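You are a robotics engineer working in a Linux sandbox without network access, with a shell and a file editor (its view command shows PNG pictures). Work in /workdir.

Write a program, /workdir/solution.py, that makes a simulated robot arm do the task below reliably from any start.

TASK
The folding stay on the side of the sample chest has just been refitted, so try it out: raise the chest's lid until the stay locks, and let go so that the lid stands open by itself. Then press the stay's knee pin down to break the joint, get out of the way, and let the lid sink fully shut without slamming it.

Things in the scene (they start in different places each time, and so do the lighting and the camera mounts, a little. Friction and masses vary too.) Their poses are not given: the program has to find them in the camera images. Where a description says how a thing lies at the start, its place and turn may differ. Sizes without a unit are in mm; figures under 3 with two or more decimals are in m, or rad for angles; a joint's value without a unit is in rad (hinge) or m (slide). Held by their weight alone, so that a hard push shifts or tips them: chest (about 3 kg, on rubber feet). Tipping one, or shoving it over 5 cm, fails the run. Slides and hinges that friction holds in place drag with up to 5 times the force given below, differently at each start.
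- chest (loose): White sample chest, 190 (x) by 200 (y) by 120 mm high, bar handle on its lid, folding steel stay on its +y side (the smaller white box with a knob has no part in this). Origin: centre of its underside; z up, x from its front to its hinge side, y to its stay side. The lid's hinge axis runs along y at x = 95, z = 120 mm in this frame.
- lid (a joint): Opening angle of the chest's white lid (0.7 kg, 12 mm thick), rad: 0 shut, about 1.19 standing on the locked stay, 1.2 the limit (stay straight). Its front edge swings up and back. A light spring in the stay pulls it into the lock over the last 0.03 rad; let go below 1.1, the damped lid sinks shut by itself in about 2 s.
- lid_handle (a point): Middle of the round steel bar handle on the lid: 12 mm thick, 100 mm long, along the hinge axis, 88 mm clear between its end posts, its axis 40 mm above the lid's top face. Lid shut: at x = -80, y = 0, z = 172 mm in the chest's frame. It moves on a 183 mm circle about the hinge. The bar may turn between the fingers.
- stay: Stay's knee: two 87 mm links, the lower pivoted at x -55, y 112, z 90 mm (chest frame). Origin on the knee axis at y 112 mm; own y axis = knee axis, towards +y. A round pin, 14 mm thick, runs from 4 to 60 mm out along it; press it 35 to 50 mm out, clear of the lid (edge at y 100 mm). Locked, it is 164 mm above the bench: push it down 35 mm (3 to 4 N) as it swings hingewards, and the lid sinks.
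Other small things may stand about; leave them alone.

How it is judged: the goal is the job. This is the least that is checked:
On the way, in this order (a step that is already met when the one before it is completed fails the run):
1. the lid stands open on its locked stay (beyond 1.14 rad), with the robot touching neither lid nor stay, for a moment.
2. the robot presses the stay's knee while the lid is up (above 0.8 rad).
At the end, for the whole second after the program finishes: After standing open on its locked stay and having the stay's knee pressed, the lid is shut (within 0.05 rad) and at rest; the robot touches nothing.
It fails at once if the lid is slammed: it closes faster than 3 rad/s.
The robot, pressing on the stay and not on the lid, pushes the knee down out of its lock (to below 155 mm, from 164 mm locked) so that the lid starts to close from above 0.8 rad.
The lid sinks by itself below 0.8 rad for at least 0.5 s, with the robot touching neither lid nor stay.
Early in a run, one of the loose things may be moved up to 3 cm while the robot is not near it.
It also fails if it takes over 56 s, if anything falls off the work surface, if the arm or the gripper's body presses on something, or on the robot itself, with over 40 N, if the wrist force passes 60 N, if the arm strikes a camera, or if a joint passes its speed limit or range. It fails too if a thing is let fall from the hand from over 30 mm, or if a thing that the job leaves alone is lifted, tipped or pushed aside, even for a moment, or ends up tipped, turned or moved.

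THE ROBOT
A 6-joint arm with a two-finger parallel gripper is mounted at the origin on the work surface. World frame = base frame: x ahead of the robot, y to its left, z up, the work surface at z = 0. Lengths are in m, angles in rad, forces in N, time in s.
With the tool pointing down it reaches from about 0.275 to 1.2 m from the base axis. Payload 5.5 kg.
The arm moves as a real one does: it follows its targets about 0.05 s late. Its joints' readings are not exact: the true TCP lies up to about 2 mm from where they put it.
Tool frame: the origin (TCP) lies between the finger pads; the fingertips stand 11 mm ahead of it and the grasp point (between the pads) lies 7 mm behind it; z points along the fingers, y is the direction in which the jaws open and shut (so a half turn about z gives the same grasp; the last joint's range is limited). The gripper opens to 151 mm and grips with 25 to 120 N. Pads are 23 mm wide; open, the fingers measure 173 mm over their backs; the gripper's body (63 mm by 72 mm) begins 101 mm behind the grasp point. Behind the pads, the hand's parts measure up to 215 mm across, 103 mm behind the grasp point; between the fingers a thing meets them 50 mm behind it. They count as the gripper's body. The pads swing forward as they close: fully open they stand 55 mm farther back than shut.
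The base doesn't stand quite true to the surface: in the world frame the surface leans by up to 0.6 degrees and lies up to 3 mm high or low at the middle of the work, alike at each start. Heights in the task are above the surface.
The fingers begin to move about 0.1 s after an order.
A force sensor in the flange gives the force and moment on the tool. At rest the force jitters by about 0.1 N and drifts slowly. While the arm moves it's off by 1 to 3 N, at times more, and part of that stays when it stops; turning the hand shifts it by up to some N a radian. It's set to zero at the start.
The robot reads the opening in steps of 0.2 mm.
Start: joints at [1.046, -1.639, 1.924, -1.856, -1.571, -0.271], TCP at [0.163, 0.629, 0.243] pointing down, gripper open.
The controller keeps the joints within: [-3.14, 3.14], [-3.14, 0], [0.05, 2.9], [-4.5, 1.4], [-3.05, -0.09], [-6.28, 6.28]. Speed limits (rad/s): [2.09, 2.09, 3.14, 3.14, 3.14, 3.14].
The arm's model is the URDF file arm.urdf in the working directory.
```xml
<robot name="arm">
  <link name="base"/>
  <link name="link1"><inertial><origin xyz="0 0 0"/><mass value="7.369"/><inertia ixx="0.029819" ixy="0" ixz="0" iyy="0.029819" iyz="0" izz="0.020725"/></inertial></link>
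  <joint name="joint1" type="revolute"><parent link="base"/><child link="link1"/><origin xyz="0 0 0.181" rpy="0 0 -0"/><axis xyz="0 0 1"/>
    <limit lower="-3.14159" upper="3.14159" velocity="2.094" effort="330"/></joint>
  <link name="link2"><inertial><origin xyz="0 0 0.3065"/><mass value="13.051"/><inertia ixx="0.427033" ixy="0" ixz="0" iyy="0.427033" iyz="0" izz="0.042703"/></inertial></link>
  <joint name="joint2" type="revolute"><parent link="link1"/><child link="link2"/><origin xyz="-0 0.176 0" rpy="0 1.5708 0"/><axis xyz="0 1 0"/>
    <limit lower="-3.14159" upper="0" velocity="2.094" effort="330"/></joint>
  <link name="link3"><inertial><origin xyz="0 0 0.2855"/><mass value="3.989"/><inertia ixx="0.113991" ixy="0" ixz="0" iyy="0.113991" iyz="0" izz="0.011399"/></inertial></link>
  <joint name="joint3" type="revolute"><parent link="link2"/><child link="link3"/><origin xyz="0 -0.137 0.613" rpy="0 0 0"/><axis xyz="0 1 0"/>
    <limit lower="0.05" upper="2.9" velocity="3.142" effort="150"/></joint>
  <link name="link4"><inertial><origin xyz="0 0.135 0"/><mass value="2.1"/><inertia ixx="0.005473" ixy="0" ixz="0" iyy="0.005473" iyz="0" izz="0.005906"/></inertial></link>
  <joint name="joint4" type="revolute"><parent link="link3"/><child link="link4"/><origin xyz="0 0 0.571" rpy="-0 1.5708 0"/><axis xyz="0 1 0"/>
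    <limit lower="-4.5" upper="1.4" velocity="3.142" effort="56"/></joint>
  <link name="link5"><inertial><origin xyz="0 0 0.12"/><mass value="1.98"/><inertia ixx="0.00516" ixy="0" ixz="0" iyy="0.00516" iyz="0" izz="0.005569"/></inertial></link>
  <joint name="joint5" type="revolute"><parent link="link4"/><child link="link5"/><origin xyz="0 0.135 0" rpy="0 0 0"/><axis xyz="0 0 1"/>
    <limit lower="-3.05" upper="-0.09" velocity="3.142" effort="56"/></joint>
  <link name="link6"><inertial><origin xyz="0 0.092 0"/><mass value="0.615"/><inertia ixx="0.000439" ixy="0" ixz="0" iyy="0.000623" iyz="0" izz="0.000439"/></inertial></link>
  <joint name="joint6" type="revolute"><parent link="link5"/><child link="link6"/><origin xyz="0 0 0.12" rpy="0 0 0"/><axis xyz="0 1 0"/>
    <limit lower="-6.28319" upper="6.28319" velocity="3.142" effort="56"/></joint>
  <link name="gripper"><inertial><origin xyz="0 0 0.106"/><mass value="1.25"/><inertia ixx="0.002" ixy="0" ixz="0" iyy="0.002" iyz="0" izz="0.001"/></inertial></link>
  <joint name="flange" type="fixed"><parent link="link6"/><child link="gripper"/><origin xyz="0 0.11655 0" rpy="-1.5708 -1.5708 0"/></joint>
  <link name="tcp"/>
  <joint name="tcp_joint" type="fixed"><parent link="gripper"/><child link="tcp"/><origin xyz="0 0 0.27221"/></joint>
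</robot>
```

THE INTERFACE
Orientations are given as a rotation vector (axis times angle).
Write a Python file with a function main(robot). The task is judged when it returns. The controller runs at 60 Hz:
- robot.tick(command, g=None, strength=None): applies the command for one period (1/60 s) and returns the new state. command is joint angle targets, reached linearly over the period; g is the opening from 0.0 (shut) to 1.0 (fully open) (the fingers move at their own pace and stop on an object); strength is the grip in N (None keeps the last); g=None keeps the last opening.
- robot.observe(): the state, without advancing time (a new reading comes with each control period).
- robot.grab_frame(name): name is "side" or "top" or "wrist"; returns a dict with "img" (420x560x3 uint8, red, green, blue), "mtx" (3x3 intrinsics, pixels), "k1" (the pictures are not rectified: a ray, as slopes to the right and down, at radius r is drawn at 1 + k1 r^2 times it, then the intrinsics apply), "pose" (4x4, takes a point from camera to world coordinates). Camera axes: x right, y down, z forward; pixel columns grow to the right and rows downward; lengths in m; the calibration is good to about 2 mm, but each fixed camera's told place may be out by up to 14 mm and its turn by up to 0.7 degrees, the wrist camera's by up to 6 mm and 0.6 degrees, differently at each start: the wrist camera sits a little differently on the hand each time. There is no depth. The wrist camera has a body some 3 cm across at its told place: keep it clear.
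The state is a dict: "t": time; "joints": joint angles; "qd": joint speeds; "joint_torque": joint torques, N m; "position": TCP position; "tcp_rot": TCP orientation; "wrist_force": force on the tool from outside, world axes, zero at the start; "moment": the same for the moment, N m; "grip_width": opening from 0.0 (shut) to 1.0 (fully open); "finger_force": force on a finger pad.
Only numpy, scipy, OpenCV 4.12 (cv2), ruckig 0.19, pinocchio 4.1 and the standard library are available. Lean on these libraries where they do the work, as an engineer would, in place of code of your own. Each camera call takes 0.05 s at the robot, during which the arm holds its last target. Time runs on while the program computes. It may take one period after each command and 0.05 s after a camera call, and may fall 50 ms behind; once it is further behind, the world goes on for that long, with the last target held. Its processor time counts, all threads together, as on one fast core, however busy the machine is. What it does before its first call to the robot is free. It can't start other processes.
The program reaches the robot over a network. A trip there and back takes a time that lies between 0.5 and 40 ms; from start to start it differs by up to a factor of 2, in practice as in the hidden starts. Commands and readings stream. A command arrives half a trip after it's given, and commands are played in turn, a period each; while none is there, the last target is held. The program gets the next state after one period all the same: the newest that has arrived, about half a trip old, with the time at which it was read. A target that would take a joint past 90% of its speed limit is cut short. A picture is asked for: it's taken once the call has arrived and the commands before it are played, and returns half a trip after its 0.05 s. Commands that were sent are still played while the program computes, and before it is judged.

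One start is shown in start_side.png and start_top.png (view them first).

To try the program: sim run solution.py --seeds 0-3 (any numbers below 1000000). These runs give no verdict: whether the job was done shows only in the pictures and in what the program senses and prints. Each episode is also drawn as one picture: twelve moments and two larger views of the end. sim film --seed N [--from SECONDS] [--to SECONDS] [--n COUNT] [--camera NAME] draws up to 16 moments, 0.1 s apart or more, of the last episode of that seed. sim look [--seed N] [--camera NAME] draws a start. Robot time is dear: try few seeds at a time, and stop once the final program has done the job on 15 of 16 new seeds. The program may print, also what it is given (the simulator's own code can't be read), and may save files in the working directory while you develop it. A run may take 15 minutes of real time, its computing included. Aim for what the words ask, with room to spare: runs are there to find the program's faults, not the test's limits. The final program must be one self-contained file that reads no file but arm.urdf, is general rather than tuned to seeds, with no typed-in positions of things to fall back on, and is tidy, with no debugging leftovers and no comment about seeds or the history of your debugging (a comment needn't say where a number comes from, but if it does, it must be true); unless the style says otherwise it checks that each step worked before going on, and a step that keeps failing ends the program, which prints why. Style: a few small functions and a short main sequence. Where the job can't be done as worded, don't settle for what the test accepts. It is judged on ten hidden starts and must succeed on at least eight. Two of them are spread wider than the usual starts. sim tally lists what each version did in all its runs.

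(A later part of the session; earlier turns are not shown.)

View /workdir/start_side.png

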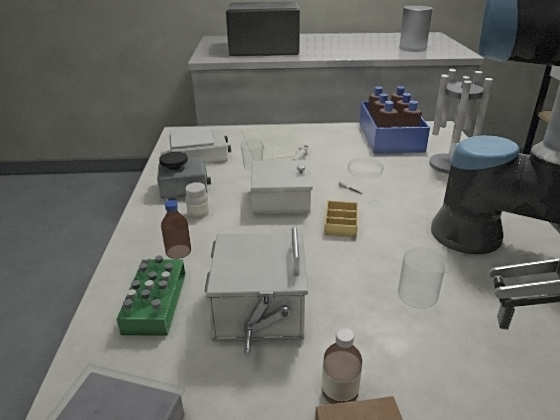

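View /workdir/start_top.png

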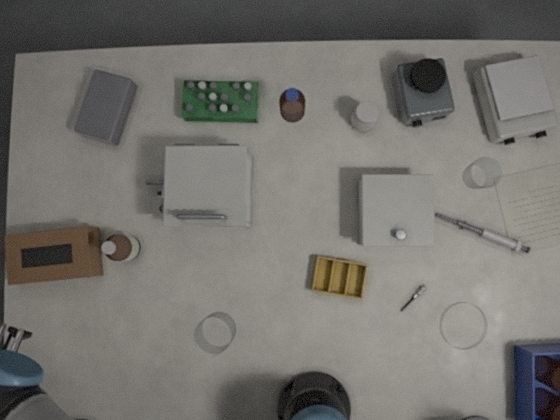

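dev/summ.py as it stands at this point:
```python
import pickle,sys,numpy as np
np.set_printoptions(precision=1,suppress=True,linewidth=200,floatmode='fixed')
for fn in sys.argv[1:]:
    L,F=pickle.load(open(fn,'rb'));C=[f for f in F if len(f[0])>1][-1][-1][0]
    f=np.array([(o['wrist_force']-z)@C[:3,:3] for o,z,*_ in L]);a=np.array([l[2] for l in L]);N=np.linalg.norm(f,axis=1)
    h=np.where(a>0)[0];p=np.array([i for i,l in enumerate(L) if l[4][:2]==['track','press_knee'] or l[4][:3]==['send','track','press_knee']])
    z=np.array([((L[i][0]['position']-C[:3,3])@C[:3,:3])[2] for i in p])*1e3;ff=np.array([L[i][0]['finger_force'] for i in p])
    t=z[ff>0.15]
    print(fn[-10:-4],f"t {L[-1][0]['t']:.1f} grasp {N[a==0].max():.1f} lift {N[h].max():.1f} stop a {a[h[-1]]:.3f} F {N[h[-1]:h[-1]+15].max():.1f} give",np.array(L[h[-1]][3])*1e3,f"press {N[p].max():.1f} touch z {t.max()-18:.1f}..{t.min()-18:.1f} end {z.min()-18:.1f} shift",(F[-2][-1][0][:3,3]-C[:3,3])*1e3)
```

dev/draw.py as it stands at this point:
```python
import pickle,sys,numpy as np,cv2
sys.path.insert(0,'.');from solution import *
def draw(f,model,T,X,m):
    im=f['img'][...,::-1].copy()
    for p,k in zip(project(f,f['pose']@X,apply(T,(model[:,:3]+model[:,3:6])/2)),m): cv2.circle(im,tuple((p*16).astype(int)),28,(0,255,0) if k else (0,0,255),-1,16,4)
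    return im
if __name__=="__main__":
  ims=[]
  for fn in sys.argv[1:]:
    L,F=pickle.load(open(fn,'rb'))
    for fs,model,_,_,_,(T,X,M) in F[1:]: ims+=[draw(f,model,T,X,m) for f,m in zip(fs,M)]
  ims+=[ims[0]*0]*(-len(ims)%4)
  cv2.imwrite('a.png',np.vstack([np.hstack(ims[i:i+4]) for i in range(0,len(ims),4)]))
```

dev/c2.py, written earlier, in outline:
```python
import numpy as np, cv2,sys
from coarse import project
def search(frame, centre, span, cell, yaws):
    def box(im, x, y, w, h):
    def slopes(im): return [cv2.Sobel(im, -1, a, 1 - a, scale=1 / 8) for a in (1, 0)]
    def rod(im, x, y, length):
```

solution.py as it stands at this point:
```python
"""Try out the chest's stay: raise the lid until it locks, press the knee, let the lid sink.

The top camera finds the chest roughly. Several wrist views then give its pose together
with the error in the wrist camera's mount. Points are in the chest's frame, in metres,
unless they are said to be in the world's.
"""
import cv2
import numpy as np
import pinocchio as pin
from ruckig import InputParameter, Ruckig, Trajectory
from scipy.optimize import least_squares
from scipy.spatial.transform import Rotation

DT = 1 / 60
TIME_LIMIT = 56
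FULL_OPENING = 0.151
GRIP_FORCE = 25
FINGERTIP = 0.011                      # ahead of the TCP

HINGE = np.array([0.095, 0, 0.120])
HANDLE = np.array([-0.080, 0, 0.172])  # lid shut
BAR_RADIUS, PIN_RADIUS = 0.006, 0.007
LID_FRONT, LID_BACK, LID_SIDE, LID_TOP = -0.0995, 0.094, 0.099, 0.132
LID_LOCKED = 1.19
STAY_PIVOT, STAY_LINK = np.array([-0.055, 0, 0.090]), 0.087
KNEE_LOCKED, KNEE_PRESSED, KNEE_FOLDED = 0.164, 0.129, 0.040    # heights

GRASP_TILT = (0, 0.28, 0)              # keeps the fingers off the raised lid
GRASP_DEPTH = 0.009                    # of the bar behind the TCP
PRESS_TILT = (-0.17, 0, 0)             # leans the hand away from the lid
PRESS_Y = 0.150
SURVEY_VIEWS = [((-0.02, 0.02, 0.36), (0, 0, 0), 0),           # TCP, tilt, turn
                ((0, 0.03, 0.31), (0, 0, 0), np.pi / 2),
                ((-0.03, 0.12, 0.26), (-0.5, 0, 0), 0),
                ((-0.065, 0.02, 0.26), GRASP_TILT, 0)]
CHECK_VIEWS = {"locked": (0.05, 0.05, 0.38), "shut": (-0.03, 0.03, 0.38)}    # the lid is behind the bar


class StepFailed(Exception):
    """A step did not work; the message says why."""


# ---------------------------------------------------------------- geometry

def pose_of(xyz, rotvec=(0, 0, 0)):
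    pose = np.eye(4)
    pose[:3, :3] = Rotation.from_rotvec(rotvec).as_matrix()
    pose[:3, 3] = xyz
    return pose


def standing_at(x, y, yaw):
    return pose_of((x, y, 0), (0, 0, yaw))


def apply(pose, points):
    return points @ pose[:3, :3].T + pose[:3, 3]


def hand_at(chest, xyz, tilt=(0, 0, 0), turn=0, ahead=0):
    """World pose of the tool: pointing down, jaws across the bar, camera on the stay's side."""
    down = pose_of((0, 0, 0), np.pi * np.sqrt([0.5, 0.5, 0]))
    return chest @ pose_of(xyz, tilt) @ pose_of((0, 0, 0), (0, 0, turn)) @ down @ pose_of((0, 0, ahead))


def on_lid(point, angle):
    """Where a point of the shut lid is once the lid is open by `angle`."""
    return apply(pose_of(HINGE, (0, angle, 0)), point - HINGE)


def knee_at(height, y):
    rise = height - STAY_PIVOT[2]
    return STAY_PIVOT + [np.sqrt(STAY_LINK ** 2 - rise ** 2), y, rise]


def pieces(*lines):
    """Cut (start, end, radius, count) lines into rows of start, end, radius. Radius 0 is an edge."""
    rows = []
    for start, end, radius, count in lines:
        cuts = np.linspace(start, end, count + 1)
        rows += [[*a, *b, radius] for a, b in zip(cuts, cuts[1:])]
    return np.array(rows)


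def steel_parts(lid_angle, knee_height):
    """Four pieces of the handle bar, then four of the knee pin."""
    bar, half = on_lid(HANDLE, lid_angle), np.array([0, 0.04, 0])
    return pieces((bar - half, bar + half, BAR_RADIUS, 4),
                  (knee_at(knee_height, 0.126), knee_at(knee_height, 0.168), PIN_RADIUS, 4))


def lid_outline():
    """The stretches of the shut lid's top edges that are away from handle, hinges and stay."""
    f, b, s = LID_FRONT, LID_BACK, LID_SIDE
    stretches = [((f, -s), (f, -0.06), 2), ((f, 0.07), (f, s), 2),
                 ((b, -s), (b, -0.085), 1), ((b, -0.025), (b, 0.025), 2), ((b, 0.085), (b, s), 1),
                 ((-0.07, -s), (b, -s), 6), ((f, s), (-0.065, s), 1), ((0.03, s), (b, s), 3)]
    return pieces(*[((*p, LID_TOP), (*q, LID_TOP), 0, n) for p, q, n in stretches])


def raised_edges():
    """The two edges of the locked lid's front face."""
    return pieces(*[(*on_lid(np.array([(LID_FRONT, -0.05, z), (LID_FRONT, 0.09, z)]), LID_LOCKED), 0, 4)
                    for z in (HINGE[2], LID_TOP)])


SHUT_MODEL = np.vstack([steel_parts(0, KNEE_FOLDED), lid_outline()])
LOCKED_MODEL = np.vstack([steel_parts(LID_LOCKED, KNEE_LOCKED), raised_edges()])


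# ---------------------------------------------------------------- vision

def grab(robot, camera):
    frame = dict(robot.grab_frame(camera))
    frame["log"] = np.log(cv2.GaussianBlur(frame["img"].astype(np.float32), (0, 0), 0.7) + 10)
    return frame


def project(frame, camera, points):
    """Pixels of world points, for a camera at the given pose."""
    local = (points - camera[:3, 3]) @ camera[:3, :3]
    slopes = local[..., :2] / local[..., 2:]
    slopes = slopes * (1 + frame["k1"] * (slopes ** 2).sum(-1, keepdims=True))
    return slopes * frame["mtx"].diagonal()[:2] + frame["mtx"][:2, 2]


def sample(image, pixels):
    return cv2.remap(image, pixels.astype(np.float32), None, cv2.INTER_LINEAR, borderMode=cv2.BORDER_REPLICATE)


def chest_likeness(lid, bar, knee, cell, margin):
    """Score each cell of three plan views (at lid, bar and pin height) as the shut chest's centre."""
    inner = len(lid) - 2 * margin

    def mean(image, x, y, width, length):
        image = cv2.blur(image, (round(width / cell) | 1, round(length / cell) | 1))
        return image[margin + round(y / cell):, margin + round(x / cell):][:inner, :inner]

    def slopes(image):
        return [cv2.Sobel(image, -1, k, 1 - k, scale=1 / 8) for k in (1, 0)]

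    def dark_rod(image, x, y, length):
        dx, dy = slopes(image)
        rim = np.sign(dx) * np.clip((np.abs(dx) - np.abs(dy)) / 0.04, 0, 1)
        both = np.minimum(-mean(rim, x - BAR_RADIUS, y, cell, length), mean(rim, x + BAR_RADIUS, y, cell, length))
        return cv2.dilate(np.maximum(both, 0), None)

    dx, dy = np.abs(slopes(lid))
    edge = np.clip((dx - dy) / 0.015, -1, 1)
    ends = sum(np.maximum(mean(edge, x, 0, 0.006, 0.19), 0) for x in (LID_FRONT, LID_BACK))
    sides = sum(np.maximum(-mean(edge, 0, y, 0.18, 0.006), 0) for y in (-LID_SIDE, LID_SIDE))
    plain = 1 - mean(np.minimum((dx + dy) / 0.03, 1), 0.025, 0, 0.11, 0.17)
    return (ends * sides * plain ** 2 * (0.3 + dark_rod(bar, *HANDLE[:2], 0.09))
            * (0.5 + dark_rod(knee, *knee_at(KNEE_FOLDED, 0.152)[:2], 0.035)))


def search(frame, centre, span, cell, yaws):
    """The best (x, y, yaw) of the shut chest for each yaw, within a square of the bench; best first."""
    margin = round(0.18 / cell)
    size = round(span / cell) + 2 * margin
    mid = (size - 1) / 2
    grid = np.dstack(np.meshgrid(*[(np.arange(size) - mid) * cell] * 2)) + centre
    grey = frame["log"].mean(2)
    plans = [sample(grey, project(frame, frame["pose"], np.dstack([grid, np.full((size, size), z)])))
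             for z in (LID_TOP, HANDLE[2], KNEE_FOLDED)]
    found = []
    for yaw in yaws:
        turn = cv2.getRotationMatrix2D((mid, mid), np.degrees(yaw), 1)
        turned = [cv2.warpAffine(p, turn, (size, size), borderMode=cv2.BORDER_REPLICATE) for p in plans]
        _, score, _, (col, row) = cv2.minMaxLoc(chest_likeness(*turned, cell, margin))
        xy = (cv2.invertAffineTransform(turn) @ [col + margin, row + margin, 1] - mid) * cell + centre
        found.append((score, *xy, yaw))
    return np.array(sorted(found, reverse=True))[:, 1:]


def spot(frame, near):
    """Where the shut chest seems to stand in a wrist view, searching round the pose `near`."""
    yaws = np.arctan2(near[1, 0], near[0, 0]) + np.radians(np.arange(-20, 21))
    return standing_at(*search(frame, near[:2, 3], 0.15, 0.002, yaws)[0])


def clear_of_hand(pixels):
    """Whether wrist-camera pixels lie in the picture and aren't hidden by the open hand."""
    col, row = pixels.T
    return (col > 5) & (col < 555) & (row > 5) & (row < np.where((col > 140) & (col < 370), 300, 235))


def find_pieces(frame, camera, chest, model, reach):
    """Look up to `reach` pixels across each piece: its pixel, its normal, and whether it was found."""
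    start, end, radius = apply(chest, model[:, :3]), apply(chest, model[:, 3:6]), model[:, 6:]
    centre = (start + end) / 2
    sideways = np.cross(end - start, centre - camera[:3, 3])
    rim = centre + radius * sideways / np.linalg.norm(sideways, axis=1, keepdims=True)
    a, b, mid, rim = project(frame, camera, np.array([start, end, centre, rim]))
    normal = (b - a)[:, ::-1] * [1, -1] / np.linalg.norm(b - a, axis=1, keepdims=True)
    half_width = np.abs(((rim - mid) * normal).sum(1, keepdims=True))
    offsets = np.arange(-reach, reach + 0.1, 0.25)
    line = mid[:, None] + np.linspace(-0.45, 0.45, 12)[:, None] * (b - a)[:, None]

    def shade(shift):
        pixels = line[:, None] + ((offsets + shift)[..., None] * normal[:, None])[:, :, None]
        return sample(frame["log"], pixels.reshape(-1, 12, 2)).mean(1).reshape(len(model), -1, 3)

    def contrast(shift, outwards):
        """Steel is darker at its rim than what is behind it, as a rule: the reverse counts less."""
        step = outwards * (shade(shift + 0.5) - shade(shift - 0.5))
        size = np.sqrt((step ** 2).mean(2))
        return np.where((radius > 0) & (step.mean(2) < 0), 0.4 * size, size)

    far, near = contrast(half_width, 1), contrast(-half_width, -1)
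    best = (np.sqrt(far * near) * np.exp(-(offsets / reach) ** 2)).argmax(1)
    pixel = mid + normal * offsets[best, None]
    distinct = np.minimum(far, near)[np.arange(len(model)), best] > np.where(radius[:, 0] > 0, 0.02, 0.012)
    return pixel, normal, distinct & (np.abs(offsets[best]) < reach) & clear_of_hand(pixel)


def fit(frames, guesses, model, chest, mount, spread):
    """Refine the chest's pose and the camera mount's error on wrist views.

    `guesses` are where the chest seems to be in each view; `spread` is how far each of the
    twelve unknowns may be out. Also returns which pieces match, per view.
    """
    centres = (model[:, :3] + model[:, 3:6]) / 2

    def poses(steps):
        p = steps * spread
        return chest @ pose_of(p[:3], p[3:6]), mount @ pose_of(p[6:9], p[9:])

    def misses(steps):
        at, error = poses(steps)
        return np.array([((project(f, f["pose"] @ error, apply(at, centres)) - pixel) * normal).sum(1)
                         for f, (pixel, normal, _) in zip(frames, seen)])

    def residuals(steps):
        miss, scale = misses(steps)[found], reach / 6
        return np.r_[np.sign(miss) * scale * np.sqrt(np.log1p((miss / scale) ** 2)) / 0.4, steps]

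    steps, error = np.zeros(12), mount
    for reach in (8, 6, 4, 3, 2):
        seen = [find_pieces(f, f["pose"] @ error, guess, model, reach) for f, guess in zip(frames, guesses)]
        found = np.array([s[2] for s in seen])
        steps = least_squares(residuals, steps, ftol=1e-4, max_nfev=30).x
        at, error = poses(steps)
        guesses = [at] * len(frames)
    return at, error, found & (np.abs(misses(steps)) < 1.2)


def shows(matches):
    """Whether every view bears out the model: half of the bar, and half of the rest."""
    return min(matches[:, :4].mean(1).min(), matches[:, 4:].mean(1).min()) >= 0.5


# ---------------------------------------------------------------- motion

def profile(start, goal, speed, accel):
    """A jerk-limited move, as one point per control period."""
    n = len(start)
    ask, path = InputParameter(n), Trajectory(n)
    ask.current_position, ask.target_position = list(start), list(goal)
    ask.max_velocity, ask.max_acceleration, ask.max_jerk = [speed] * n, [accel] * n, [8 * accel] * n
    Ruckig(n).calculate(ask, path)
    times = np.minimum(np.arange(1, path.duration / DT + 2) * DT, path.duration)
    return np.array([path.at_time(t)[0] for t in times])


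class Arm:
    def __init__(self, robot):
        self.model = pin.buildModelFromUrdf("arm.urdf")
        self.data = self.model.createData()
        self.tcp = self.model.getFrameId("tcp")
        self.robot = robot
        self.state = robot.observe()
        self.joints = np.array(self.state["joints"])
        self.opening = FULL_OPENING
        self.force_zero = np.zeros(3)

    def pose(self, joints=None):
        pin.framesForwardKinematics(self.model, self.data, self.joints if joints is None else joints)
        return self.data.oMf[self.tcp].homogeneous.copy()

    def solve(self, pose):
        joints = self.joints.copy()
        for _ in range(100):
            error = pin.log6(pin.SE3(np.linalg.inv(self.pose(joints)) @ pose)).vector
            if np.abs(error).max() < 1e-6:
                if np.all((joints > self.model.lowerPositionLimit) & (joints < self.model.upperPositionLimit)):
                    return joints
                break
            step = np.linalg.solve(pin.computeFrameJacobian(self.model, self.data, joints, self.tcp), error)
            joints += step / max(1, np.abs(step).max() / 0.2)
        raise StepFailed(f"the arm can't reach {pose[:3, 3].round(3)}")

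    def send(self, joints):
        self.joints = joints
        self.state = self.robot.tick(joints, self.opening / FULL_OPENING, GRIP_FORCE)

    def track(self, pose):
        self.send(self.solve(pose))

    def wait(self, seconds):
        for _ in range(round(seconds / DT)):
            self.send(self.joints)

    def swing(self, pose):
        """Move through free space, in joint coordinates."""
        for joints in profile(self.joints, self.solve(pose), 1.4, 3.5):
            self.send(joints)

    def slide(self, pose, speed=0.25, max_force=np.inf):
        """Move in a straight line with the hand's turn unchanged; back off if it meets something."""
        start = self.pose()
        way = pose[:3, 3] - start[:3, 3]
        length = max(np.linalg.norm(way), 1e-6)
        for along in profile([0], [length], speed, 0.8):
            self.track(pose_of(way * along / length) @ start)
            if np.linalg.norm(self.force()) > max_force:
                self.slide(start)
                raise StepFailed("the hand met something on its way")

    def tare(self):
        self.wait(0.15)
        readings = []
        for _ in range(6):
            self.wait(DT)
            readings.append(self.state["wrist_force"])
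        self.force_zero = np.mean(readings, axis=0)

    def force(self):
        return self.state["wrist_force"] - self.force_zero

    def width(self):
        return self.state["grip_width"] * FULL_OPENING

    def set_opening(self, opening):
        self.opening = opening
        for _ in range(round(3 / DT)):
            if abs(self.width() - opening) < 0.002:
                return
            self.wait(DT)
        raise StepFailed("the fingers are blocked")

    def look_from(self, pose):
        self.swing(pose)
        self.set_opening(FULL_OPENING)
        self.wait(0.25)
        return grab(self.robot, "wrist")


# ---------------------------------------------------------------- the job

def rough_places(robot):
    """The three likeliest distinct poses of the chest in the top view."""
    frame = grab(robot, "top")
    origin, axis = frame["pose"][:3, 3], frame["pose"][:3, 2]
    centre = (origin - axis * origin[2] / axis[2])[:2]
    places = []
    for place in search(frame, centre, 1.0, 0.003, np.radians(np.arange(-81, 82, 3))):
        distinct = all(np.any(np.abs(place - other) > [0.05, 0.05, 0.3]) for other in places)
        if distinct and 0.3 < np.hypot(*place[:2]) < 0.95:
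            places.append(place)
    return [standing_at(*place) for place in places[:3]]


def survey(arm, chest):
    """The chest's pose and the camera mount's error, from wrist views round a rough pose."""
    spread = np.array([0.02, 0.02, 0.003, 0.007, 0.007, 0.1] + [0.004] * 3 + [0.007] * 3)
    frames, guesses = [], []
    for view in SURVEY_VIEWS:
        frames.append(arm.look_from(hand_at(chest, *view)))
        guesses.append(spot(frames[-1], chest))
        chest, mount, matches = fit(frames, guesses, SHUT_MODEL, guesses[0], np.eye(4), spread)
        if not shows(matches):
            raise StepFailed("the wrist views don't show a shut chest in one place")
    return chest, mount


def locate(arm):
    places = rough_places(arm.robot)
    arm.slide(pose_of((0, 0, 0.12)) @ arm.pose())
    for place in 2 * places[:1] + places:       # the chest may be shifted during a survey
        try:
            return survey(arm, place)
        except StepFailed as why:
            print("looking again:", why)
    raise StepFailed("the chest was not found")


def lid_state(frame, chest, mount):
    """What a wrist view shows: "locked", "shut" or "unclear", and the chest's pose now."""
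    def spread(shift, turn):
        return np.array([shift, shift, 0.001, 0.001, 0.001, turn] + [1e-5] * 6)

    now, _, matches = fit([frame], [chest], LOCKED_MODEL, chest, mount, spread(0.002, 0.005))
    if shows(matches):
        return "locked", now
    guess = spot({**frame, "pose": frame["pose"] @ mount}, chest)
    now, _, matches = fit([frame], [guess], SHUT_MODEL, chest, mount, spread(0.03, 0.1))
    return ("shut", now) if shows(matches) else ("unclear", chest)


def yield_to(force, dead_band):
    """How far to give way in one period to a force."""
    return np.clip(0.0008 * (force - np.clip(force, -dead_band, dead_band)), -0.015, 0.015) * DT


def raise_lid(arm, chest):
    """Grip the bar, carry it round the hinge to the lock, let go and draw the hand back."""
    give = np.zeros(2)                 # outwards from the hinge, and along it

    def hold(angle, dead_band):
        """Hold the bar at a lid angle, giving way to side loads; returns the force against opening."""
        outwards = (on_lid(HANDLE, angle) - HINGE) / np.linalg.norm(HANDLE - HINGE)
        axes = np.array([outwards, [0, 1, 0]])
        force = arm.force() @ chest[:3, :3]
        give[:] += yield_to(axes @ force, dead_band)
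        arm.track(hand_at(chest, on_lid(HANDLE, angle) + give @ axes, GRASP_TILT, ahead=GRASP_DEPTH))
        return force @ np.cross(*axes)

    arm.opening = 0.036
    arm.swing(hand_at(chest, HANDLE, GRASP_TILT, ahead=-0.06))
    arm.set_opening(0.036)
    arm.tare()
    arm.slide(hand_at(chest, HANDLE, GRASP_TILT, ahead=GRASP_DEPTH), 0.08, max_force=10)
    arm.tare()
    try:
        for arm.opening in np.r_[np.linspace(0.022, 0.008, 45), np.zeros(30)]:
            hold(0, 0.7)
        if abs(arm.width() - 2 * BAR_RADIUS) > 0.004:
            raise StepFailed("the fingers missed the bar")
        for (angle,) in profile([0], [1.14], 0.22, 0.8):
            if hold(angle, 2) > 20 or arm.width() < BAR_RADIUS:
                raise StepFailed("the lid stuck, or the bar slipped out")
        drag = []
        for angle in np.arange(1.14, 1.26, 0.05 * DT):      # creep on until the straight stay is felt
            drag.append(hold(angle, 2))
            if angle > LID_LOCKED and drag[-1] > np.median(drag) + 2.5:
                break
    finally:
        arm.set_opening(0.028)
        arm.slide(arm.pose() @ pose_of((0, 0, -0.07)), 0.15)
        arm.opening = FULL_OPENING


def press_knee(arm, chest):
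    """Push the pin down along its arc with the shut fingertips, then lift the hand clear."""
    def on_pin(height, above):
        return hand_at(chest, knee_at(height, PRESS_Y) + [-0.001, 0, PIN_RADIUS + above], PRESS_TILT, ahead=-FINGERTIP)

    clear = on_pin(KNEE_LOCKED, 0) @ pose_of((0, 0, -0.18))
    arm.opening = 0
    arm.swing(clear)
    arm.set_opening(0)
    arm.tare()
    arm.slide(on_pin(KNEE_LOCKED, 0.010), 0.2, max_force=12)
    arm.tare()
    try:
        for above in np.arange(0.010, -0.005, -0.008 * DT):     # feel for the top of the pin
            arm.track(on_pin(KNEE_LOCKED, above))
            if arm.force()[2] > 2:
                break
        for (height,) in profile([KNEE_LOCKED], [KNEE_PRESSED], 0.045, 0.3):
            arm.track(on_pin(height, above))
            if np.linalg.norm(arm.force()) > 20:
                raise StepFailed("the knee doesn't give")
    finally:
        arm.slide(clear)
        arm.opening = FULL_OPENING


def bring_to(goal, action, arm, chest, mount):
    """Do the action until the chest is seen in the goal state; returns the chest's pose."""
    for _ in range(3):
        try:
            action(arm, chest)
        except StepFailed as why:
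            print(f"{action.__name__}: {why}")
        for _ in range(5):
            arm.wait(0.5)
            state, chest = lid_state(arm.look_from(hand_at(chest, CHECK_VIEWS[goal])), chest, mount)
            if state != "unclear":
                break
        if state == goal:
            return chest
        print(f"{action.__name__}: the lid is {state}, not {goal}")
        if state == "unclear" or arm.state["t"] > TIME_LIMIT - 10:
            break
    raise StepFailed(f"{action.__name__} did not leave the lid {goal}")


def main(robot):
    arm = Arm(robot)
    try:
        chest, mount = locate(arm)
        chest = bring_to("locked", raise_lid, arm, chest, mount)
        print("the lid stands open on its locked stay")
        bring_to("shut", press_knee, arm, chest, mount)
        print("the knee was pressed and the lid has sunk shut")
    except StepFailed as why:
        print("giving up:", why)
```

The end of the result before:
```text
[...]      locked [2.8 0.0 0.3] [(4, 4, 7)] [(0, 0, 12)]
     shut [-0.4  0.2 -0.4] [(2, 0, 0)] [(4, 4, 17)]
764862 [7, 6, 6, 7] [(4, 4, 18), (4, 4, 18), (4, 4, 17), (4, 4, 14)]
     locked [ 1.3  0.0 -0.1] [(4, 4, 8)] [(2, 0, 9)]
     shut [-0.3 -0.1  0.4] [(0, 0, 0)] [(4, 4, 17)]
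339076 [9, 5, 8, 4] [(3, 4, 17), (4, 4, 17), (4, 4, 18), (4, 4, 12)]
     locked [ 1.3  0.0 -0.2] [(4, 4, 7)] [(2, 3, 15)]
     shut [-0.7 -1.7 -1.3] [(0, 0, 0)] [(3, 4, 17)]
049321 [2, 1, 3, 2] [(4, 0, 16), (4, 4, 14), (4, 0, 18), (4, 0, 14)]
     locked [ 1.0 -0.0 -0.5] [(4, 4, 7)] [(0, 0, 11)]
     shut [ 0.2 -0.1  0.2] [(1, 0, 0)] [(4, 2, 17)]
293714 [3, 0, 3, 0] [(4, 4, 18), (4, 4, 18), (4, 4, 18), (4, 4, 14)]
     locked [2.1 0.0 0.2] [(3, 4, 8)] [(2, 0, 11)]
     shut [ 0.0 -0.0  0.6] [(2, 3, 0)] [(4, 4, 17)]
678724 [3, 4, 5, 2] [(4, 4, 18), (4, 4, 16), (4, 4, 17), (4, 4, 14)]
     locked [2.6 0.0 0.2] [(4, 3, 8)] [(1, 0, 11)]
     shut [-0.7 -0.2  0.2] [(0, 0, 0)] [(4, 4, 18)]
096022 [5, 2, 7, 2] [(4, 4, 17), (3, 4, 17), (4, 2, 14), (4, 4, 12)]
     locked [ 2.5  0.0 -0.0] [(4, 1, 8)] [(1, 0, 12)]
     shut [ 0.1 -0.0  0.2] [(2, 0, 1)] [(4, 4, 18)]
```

```bash
cd /workdir; python3 - <<'E'
s=open('solution.py').read()
def rep(a,b):
    global s
    assert s.count(a)==1,a
    s=s.replace(a,b)
rep('''def shows(matches):
    """Whether every view bears out the model: half of the bar, and half of the rest."""''','''def shows(matches, share=0.5):
    """Whether every view bears out the model: this share of the bar, and of the rest."""''')
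rep(".min()) >= 0.5",".min()) >= share")
rep('("shut", now) if shows(matches) else','("shut", now) if shows(matches, 0.6) else')
open('solution.py','w').write(s)
E
cat solution.py dev/wrap.py > dev/t5.py; mv data/r_* old; sim run dev/t5.py --seeds 11-12 | cut -c1-150; python3 dev/summ.py data/r_*; sim film --seed 12 --from 23 --to 30 --n 12
```

```text
seed 11: ran (40.2 s, 2.09 s of it while the program computed)
  peaks (forces smoothed over 0.04 s; joint_speed as a share of its limit): {'wrist_N': 8.54, 'joint_speed': 0.53}
  printed:
    fit 26 [ 6.040e-01 -1.089e-01 -2.000e-04] [ 0.005 -0.009  0.1  ] [(4, 4, 17)]
    fit 26 [ 6.027e-01 -1.002e-01 -6.000e-04] [ 0.008 -0.01   0.103] [(4, 4, 18), (4, 4, 17)]
    fit 26 [ 6.039e-01 -1.006e-01  6.000e-04] [ 0.006 -0.018  0.104] [(4, 4, 18), (4, 4, 18), (4, 4, 13)]
    fit 26 [ 0.6035 -0.1005  0.0026] [ 0.009 -0.018  0.097] [(4, 4, 17), (0, 4, 18), (4, 4, 14), (4, 4, 12)]
    looking again: the wrist views don't show a shut chest in one place
    fit 26 [ 6.041e-01 -1.087e-01 -1.000e-04] [ 0.004 -0.009  0.1  ] [(4, 4, 16)]
    fit 26 [ 6.030e-01 -1.004e-01 -6.000e-04] [ 0.007 -0.011  0.106] [(4, 4, 18), (4, 4, 18)]
    fit 26 [ 6.040e-01 -1.007e-01  4.000e-04] [ 0.005 -0.017  0.105] [(4, 4, 18), (4, 4, 18), (4, 4, 13)]
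    fit 26 [ 0.6039 -0.1012  0.0007] [ 0.001 -0.016  0.109] [(4, 4, 18), (4, 4, 18), (4, 4, 12), (4, 4, 12)]
    fit 16 [ 0.6075 -0.1008  0.001 ] [ 0.001 -0.016  0.113] [(3, 4, 8)]
    the lid stands open on its locked stay
    fit 16 [ 0.6075 -0.1008  0.001 ] [ 0.001 -0.016  0.113] [(0, 0, 0)]
    fit 26 [ 0.6034 -0.1013  0.0011] [ 0.001 -0.016  0.107] [(4, 4, 16)]
    the knee was pressed and the lid has sunk shut
    /workdir/data/r_1799222443444263728.pkl
seed 12: ran (32.62 s, 1.27 s of it while the program computed)
  peaks (forces smoothed over 0.04 s; joint_speed as a share of its limit): {'wrist_N': 9.1, 'joint_speed': 0.44}
  printed:
    fit 26 [0.4276 0.2959 0.001 ] [-0.003 -0.003  0.25 ] [(4, 2, 18)]
    fit 26 [0.4296 0.2948 0.0013] [-0.    -0.002  0.248] [(4, 2, 18), (4, 4, 18)]
    fit 26 [0.4299 0.2944 0.0017] [-0.005 -0.002  0.242] [(4, 2, 18), (4, 4, 18), (4, 1, 18)]
    fit 26 [0.4303 0.2941 0.0012] [-0.005 -0.005  0.248] [(4, 2, 18), (4, 4, 18), (4, 1, 18), (3, 2, 14)]
    fit 16 [0.4314 0.2944 0.0012] [-0.005 -0.005  0.25 ] [(4, 3, 8)]
    the lid stands open on its locked stay
    fit 16 [0.436  0.2956 0.0012] [-0.005 -0.005  0.246] [(0, 2, 0)]
    fit 26 [0.4301 0.2939 0.0006] [-0.005 -0.005  0.249] [(3, 1, 18)]
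    the knee was pressed and the lid has sunk shut
    /workdir/data/r_1799222430843178250.pkl
seed 11 drawn, picture: /workdir/pics/film_27_11.png
seed 12 drawn, picture: /workdir/pics/film_27_12.png
2 run
178250 t 31.1 grasp 5.2 lift 8.8 stop a 1.226 F 9.1 give [5.3 0.4] press 3.4 touch z 165.1..131.3 end 128.9 shift [ 5.7  1.4 -0.0]
263728 t 38.6 grasp 3.6 lift 9.2 stop a 1.232 F 9.9 give [3.4 0.1] press 3.6 touch z 166.3..132.1 end 130.3 shift [3.6 0.4 0.3]
picture: /workdir/pics/part_0_12.png
```

```bash
cd /workdir; python3 - <<'E'
import pickle,sys,numpy as np,cv2,glob
sys.path.insert(0,'dev');from draw import *
from c2 import prep
L,F=pickle.load(open('data/r_1799222443444263728.pkl','rb'))
fs,model,_,_,_,(T,X,M)=F[3];ims=[draw(f,model,T,X,m) for f,m in zip(fs,M)]
for f,m in zip(fs,M):
    p,n,ok=find_pieces(prep(f),f['pose']@X,T,model,4);print((((p-project(f,f['pose']@X,apply(T,(model[:,:3]+model[:,3:6])/2)))*n).sum(1)*ok).round(1))
ims=[cv2.resize(i[:310,140:440],None,fx=2.5,fy=2.5,interpolation=cv2.INTER_CUBIC) for i in ims]
cv2.imwrite('a.png',np.vstack([np.hstack(ims[:2]),np.hstack(ims[2:])]))
E
```

View /workdir/a.png

View /workdir/pics/part_0_12.png

```text
[ 0.3  0.2  0.   0.   0.3  0.3  0.  -0.2 -0.7 -1.   0.8  1.   0.5  0.3
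 -0.   0.2 -0.3  0.   0.2  0.2  0.2  0.  -1.2 -0.2 -0.3 -0.2]
[-1.8 -1.8 -1.7 -1.7  0.5  0.   0.   0.2  0.2  0.5  0.2  0.   0.7 -0.5
 -0.5 -0.2 -0.5  0.   0.2  0.5  0.5  0.5 -0.5  0.  -0.5 -0.5]
[ 0.2  0.   0.   0.  -0.5 -0.8 -0.5 -0.5 -0.8 -1.   1.  -1.  -0.5 -0.8
  0.5 -0.2 -0.  -0.  -0.  -0.  -0.5 -1.2  0.  -0.3  0.2  1. ]
[ 0.2  0.   0.  -0.2  0.   0.   0.  -0.2 -0.8 -2.   0.  -1.2  0.   0.
 -0.   0.5 -1.8 -1.7  0.7 -0.  -0.   0.   0.   0.7  0.7 -0. ]
```

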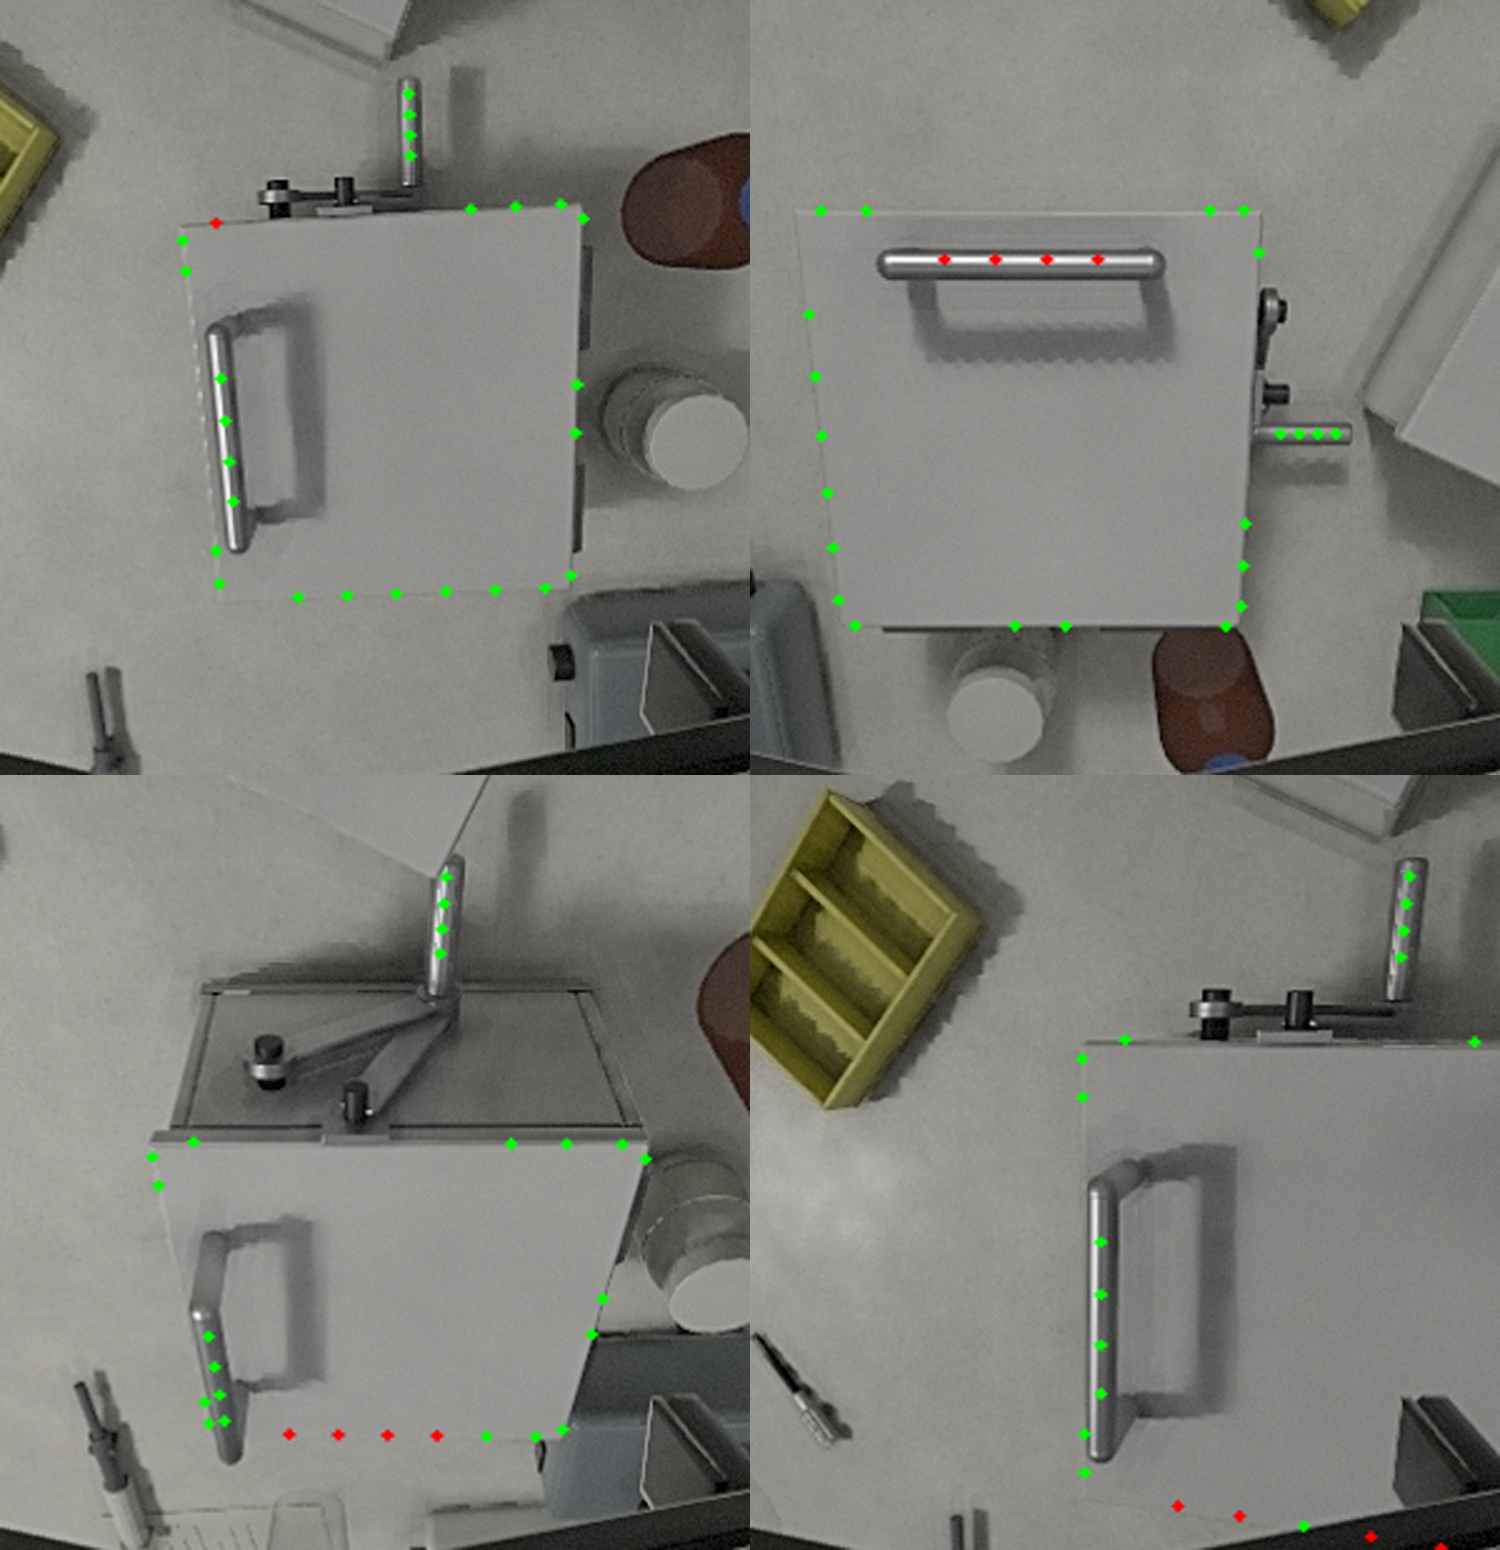

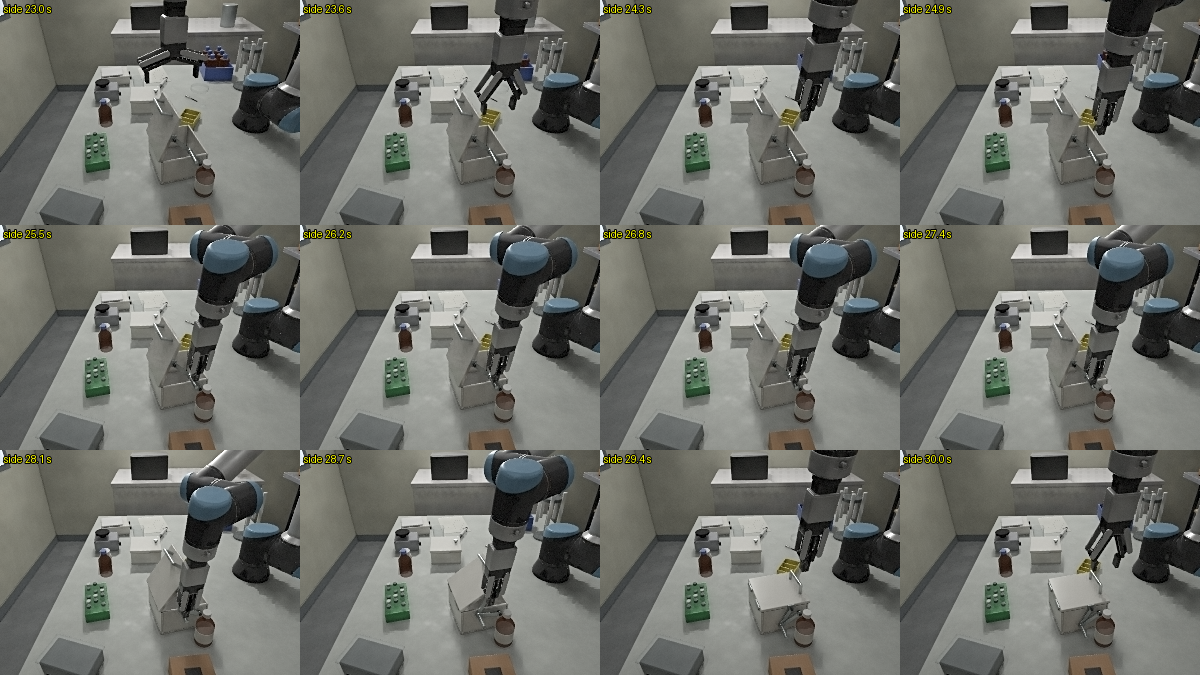

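```bash
cd /workdir; cat > dev/off3.py <<'E'
import pickle,sys,numpy as np,cv2,glob
sys.path.insert(0,'.');sys.path.insert(0,'dev')
from c2 import prep
np.set_printoptions(precision=1,suppress=True,linewidth=200,floatmode='fixed')
src=open('solution.py').read();S={};exec(src,S)
D=[]
for fn in glob.glob('data/r_*')+glob.glob('old/r_*'):
    L,F=pickle.load(open(fn,'rb'))
    for fs,model,C,_,sp,(T0,X,M) in F:
        if len(fs)==4 and M.mean(1).min()>.55: fs=[prep(f) for f in fs];D.append((fs,[S['spot'](f,T0) for f in fs],sp))
for name,reps in {'base':[],
 'soft':[("(8, 6, 4, 3, 2)","(8, 6, 4, 3)"),("reach / 6","reach / 3")],
 'soft+w':[("(8, 6, 4, 3, 2)","(8, 6, 4, 3)"),("reach / 6","reach / 3"),("/ 0.4, steps","/ np.broadcast_to(np.where(model[:,6]>0,.4,.8),found.shape)[found], steps")],
 'soft+w2':[("(8, 6, 4, 3, 2)","(8, 6, 4, 3)"),("reach / 6","reach / 3"),("/ 0.4, steps","/ np.broadcast_to(np.where(model[:,6]>0,.6,1.2),found.shape)[found], steps")],
 'soft+1':[("(8, 6, 4, 3, 2)","(8, 6, 4, 3)"),("reach / 6","reach / 3"),("/ 0.4, steps","/ 1.0, steps")],
 }.items():
    s=src.replace("< 1.2)","< 2)")
    for a,b in reps: assert a in s; s=s.replace(a,b)
    S={};exec(s,S);R=[];mn=[]
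    for fs,g,sp in D:
        T,X,M=S['fit'](fs,g,S['SHUT_MODEL'],g[0],np.eye(4),sp);R.append([*T[:2,2]*1e3,T[2,3]*1e3,*T[:2,3]]);mn.append(int(M[:,:4].sum(1).min()))
    R=np.array(R);A=np.c_[np.ones(len(R)),R[:,3:]];z=R[:,2]-A@np.linalg.lstsq(A,R[:,2])[0]
    print(name,len(R),R[:,:3].mean(0),R[:,:3].std(0),z.std().round(2),mn)
E
python3 dev/off3.py
```

```text
base 11 [-8.0  4.9  1.2] [5.2 5.9 0.7] 0.51 [3, 4, 4, 4, 4, 4, 3, 3, 3, 4, 4]
soft 11 [-10.6   7.9   1.2] [6.3 7.9 0.9] 0.65 [3, 4, 4, 4, 4, 4, 3, 3, 3, 3, 4]
soft+w 11 [-8.9  6.7  2.2] [3.9 5.5 0.9] 0.65 [3, 4, 4, 4, 4, 4, 3, 4, 3, 3, 4]
soft+w2 11 [-6.3  3.2  2.0] [2.7 3.8 0.8] 0.54 [3, 4, 4, 4, 4, 4, 3, 4, 3, 4, 4]
soft+1 11 [-5.3  3.7  1.0] [3.5 4.3 0.9] 0.61 [3, 4, 4, 4, 4, 4, 3, 3, 3, 3, 4]
```

```bash
cd /workdir; python3 - <<'E'
s=open('solution.py').read()
def rep(a,b):
    global s
    assert s.count(a)==1,a
    s=s.replace(a,b)
rep("(8, 6, 4, 3, 2)","(8, 6, 4, 3)");rep("< 1.2)","< 2)")
rep('''        miss, scale = misses(steps)[found], reach / 6
        return np.r_[np.sign(miss) * scale * np.sqrt(np.log1p((miss / scale) ** 2)) / 0.4, steps]
''','''        miss, scale = misses(steps), reach / 3
        softened = np.sign(miss) * scale * np.sqrt(np.log1p((miss / scale) ** 2))
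        return np.r_[(softened / noise)[found], steps]
''')
rep('''model[:, 3:6]) / 2

    def poses''','''model[:, 3:6]) / 2
    noise = np.where(model[:, 6] > 0, 0.6, 1.2)        # pixels: rods are sharper than the lid's edges

    def poses''')
rep("        self.robot = robot\n","        self.robot = robot\n")
open('solution.py','w').write(s)
E
sed -n '/the job/,$p' solution.py; sim run solution.py --seeds 100-107
```

```text
# ---------------------------------------------------------------- the job

def rough_places(robot):
    """The three likeliest distinct poses of the chest in the top view."""
    frame = grab(robot, "top")
    origin, axis = frame["pose"][:3, 3], frame["pose"][:3, 2]
    centre = (origin - axis * origin[2] / axis[2])[:2]
    places = []
    for place in search(frame, centre, 1.0, 0.003, np.radians(np.arange(-81, 82, 3))):
        distinct = all(np.any(np.abs(place - other) > [0.05, 0.05, 0.3]) for other in places)
        if distinct and 0.3 < np.hypot(*place[:2]) < 0.95:
            places.append(place)
    return [standing_at(*place) for place in places[:3]]


def survey(arm, chest):
    """The chest's pose and the camera mount's error, from wrist views round a rough pose."""
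    spread = np.array([0.02, 0.02, 0.003, 0.007, 0.007, 0.1] + [0.004] * 3 + [0.007] * 3)
    frames, guesses = [], []
    for view in SURVEY_VIEWS:
        frames.append(arm.look_from(hand_at(chest, *view)))
        guesses.append(spot(frames[-1], chest))
        chest, mount, matches = fit(frames, guesses, SHUT_MODEL, guesses[0], np.eye(4), spread)
        if not shows(matches):
            raise StepFailed("the wrist views don't show a shut chest in one place")
    return chest, mount


def locate(arm):
    places = rough_places(arm.robot)
    arm.slide(pose_of((0, 0, 0.12)) @ arm.pose())
    for place in 2 * places[:1] + places:       # the chest may be shifted during a survey
        try:
            return survey(arm, place)
        except StepFailed as why:
            print("looking again:", why)
    raise StepFailed("the chest was not found")


def lid_state(frame, chest, mount):
    """What a wrist view shows: "locked", "shut" or "unclear", and the chest's pose now."""
    def spread(shift, turn):
        return np.array([shift, shift, 0.001, 0.001, 0.001, turn] + [1e-5] * 6)

    now, _, matches = fit([frame], [chest], LOCKED_MODEL, chest, mount, spread(0.002, 0.005))
    if shows(matches):
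        return "locked", now
    guess = spot({**frame, "pose": frame["pose"] @ mount}, chest)
    now, _, matches = fit([frame], [guess], SHUT_MODEL, chest, mount, spread(0.03, 0.1))
    return ("shut", now) if shows(matches, 0.6) else ("unclear", chest)


def yield_to(force, dead_band):
    """How far to give way in one period to a force."""
    return np.clip(0.0008 * (force - np.clip(force, -dead_band, dead_band)), -0.015, 0.015) * DT


def raise_lid(arm, chest):
    """Grip the bar, carry it round the hinge to the lock, let go and draw the hand back."""
    give = np.zeros(2)                 # outwards from the hinge, and along it

    def hold(angle, dead_band):
        """Hold the bar at a lid angle, giving way to side loads; returns the force against opening."""
        outwards = (on_lid(HANDLE, angle) - HINGE) / np.linalg.norm(HANDLE - HINGE)
        axes = np.array([outwards, [0, 1, 0]])
        force = arm.force() @ chest[:3, :3]
        give[:] += yield_to(axes @ force, dead_band)
        arm.track(hand_at(chest, on_lid(HANDLE, angle) + give @ axes, GRASP_TILT, ahead=GRASP_DEPTH))
        return force @ np.cross(*axes)

    arm.opening = 0.036
    arm.swing(hand_at(chest, HANDLE, GRASP_TILT, ahead=-0.06))
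    arm.set_opening(0.036)
    arm.tare()
    arm.slide(hand_at(chest, HANDLE, GRASP_TILT, ahead=GRASP_DEPTH), 0.08, max_force=10)
    arm.tare()
    try:
        for arm.opening in np.r_[np.linspace(0.022, 0.008, 45), np.zeros(30)]:
            hold(0, 0.7)
        if abs(arm.width() - 2 * BAR_RADIUS) > 0.004:
            raise StepFailed("the fingers missed the bar")
        for (angle,) in profile([0], [1.14], 0.22, 0.8):
            if hold(angle, 2) > 20 or arm.width() < BAR_RADIUS:
                raise StepFailed("the lid stuck, or the bar slipped out")
        drag = []
        for angle in np.arange(1.14, 1.26, 0.05 * DT):      # creep on until the straight stay is felt
            drag.append(hold(angle, 2))
            if angle > LID_LOCKED and drag[-1] > np.median(drag) + 2.5:
                break
    finally:
        arm.set_opening(0.028)
        arm.slide(arm.pose() @ pose_of((0, 0, -0.07)), 0.15)
        arm.opening = FULL_OPENING


def press_knee(arm, chest):
    """Push the pin down along its arc with the shut fingertips, then lift the hand clear."""
    def on_pin(height, above):
        return hand_at(chest, knee_at(height, PRESS_Y) + [-0.001, 0, PIN_RADIUS + above], PRESS_TILT, ahead=-FINGERTIP)

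    clear = on_pin(KNEE_LOCKED, 0) @ pose_of((0, 0, -0.18))
    arm.opening = 0
    arm.swing(clear)
    arm.set_opening(0)
    arm.tare()
    arm.slide(on_pin(KNEE_LOCKED, 0.010), 0.2, max_force=12)
    arm.tare()
    try:
        for above in np.arange(0.010, -0.005, -0.008 * DT):     # feel for the top of the pin
            arm.track(on_pin(KNEE_LOCKED, above))
            if arm.force()[2] > 2:
                break
        for (height,) in profile([KNEE_LOCKED], [KNEE_PRESSED], 0.045, 0.3):
            arm.track(on_pin(height, above))
            if np.linalg.norm(arm.force()) > 20:
                raise StepFailed("the knee doesn't give")
    finally:
        arm.slide(clear)
        arm.opening = FULL_OPENING


def bring_to(goal, action, arm, chest, mount):
    """Do the action until the chest is seen in the goal state; returns the chest's pose."""
    for _ in range(3):
        try:
            action(arm, chest)
        except StepFailed as why:
            print(f"{action.__name__}: {why}")
        for _ in range(5):
            arm.wait(0.5)
            state, chest = lid_state(arm.look_from(hand_at(chest, CHECK_VIEWS[goal])), chest, mount)
            if state != "unclear":
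                break
        if state == goal:
            return chest
        print(f"{action.__name__}: the lid is {state}, not {goal}")
        if state == "unclear" or arm.state["t"] > TIME_LIMIT - 10:
            break
    raise StepFailed(f"{action.__name__} did not leave the lid {goal}")


def main(robot):
    arm = Arm(robot)
    try:
        chest, mount = locate(arm)
        chest = bring_to("locked", raise_lid, arm, chest, mount)
        print("the lid stands open on its locked stay")
        bring_to("shut", press_knee, arm, chest, mount)
        print("the knee was pressed and the lid has sunk shut")
    except StepFailed as why:
        print("giving up:", why)
seed 100: ran (39.18 s, 1.84 s of it while the program computed)
  peaks (forces smoothed over 0.04 s; joint_speed as a share of its limit): {'wrist_N': 8.8, 'joint_speed': 0.67}
  printed:
    looking again: the wrist views don't show a shut chest in one place
    the lid stands open on its locked stay
    the knee was pressed and the lid has sunk shut
seed 101: ran (33.43 s, 1.44 s of it while the program computed)
  peaks (forces smoothed over 0.04 s; joint_speed as a share of its limit): {'wrist_N': 9.11, 'joint_speed': 0.67}
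  printed:
    the lid stands open on its locked stay
    the knee was pressed and the lid has sunk shut
seed 102: ran (32.59 s, 1.56 s of it while the program computed)
  peaks (forces smoothed over 0.04 s; joint_speed as a share of its limit): {'wrist_N': 8.8, 'joint_speed': 0.44}
  printed:
    the lid stands open on its locked stay
    the knee was pressed and the lid has sunk shut
seed 103: ran (33.43 s, 1.71 s of it while the program computed)
  peaks (forces smoothed over 0.04 s; joint_speed as a share of its limit): {'wrist_N': 8.33, 'joint_speed': 0.49}
  printed:
    the lid stands open on its locked stay
    the knee was pressed and the lid has sunk shut
seed 104: ran (38.33 s, 1.44 s of it while the program computed)
  peaks (forces smoothed over 0.04 s; joint_speed as a share of its limit): {'wrist_N': 9.07, 'joint_speed': 0.51}
  printed:
    looking again: the wrist views don't show a shut chest in one place
    the lid stands open on its locked stay
    the knee was pressed and the lid has sunk shut
seed 105: ran (32.55 s, 1.52 s of it while the program computed)
  peaks (forces smoothed over 0.04 s; joint_speed as a share of its limit): {'wrist_N': 11.1, 'joint_speed': 0.67}
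  printed:
    the lid stands open on its locked stay
    the knee was pressed and the lid has sunk shut
seed 106: ran (33.07 s, 1.2 s of it while the program computed)
  peaks (forces smoothed over 0.04 s; joint_speed as a share of its limit): {'wrist_N': 9.11, 'joint_speed': 0.55}
  printed:
    the lid stands open on its locked stay
    the knee was pressed and the lid has sunk shut
seed 107: ran (38.32 s, 1.61 s of it while the program computed)
  peaks (forces smoothed over 0.04 s; joint_speed as a share of its limit): {'wrist_N': 8.86, 'joint_speed': 0.5}
  printed:
    looking again: the wrist views don't show a shut chest in one place
    the lid stands open on its locked stay
    the knee was pressed and the lid has sunk shut
seed 100 drawn, picture: /workdir/pics/film_35_100.png
seed 101 drawn, picture: /workdir/pics/film_35_101.png
seed 102 drawn, picture: /workdir/pics/film_35_102.png
seed 103 drawn, picture: /workdir/pics/film_35_103.png
seed 104 drawn, picture: /workdir/pics/film_35_104.png
seed 105 drawn, picture: /workdir/pics/film_35_105.png
seed 106 drawn, picture: /workdir/pics/film_35_106.png
seed 107 drawn, picture: /workdir/pics/film_35_107.png
8 run
```

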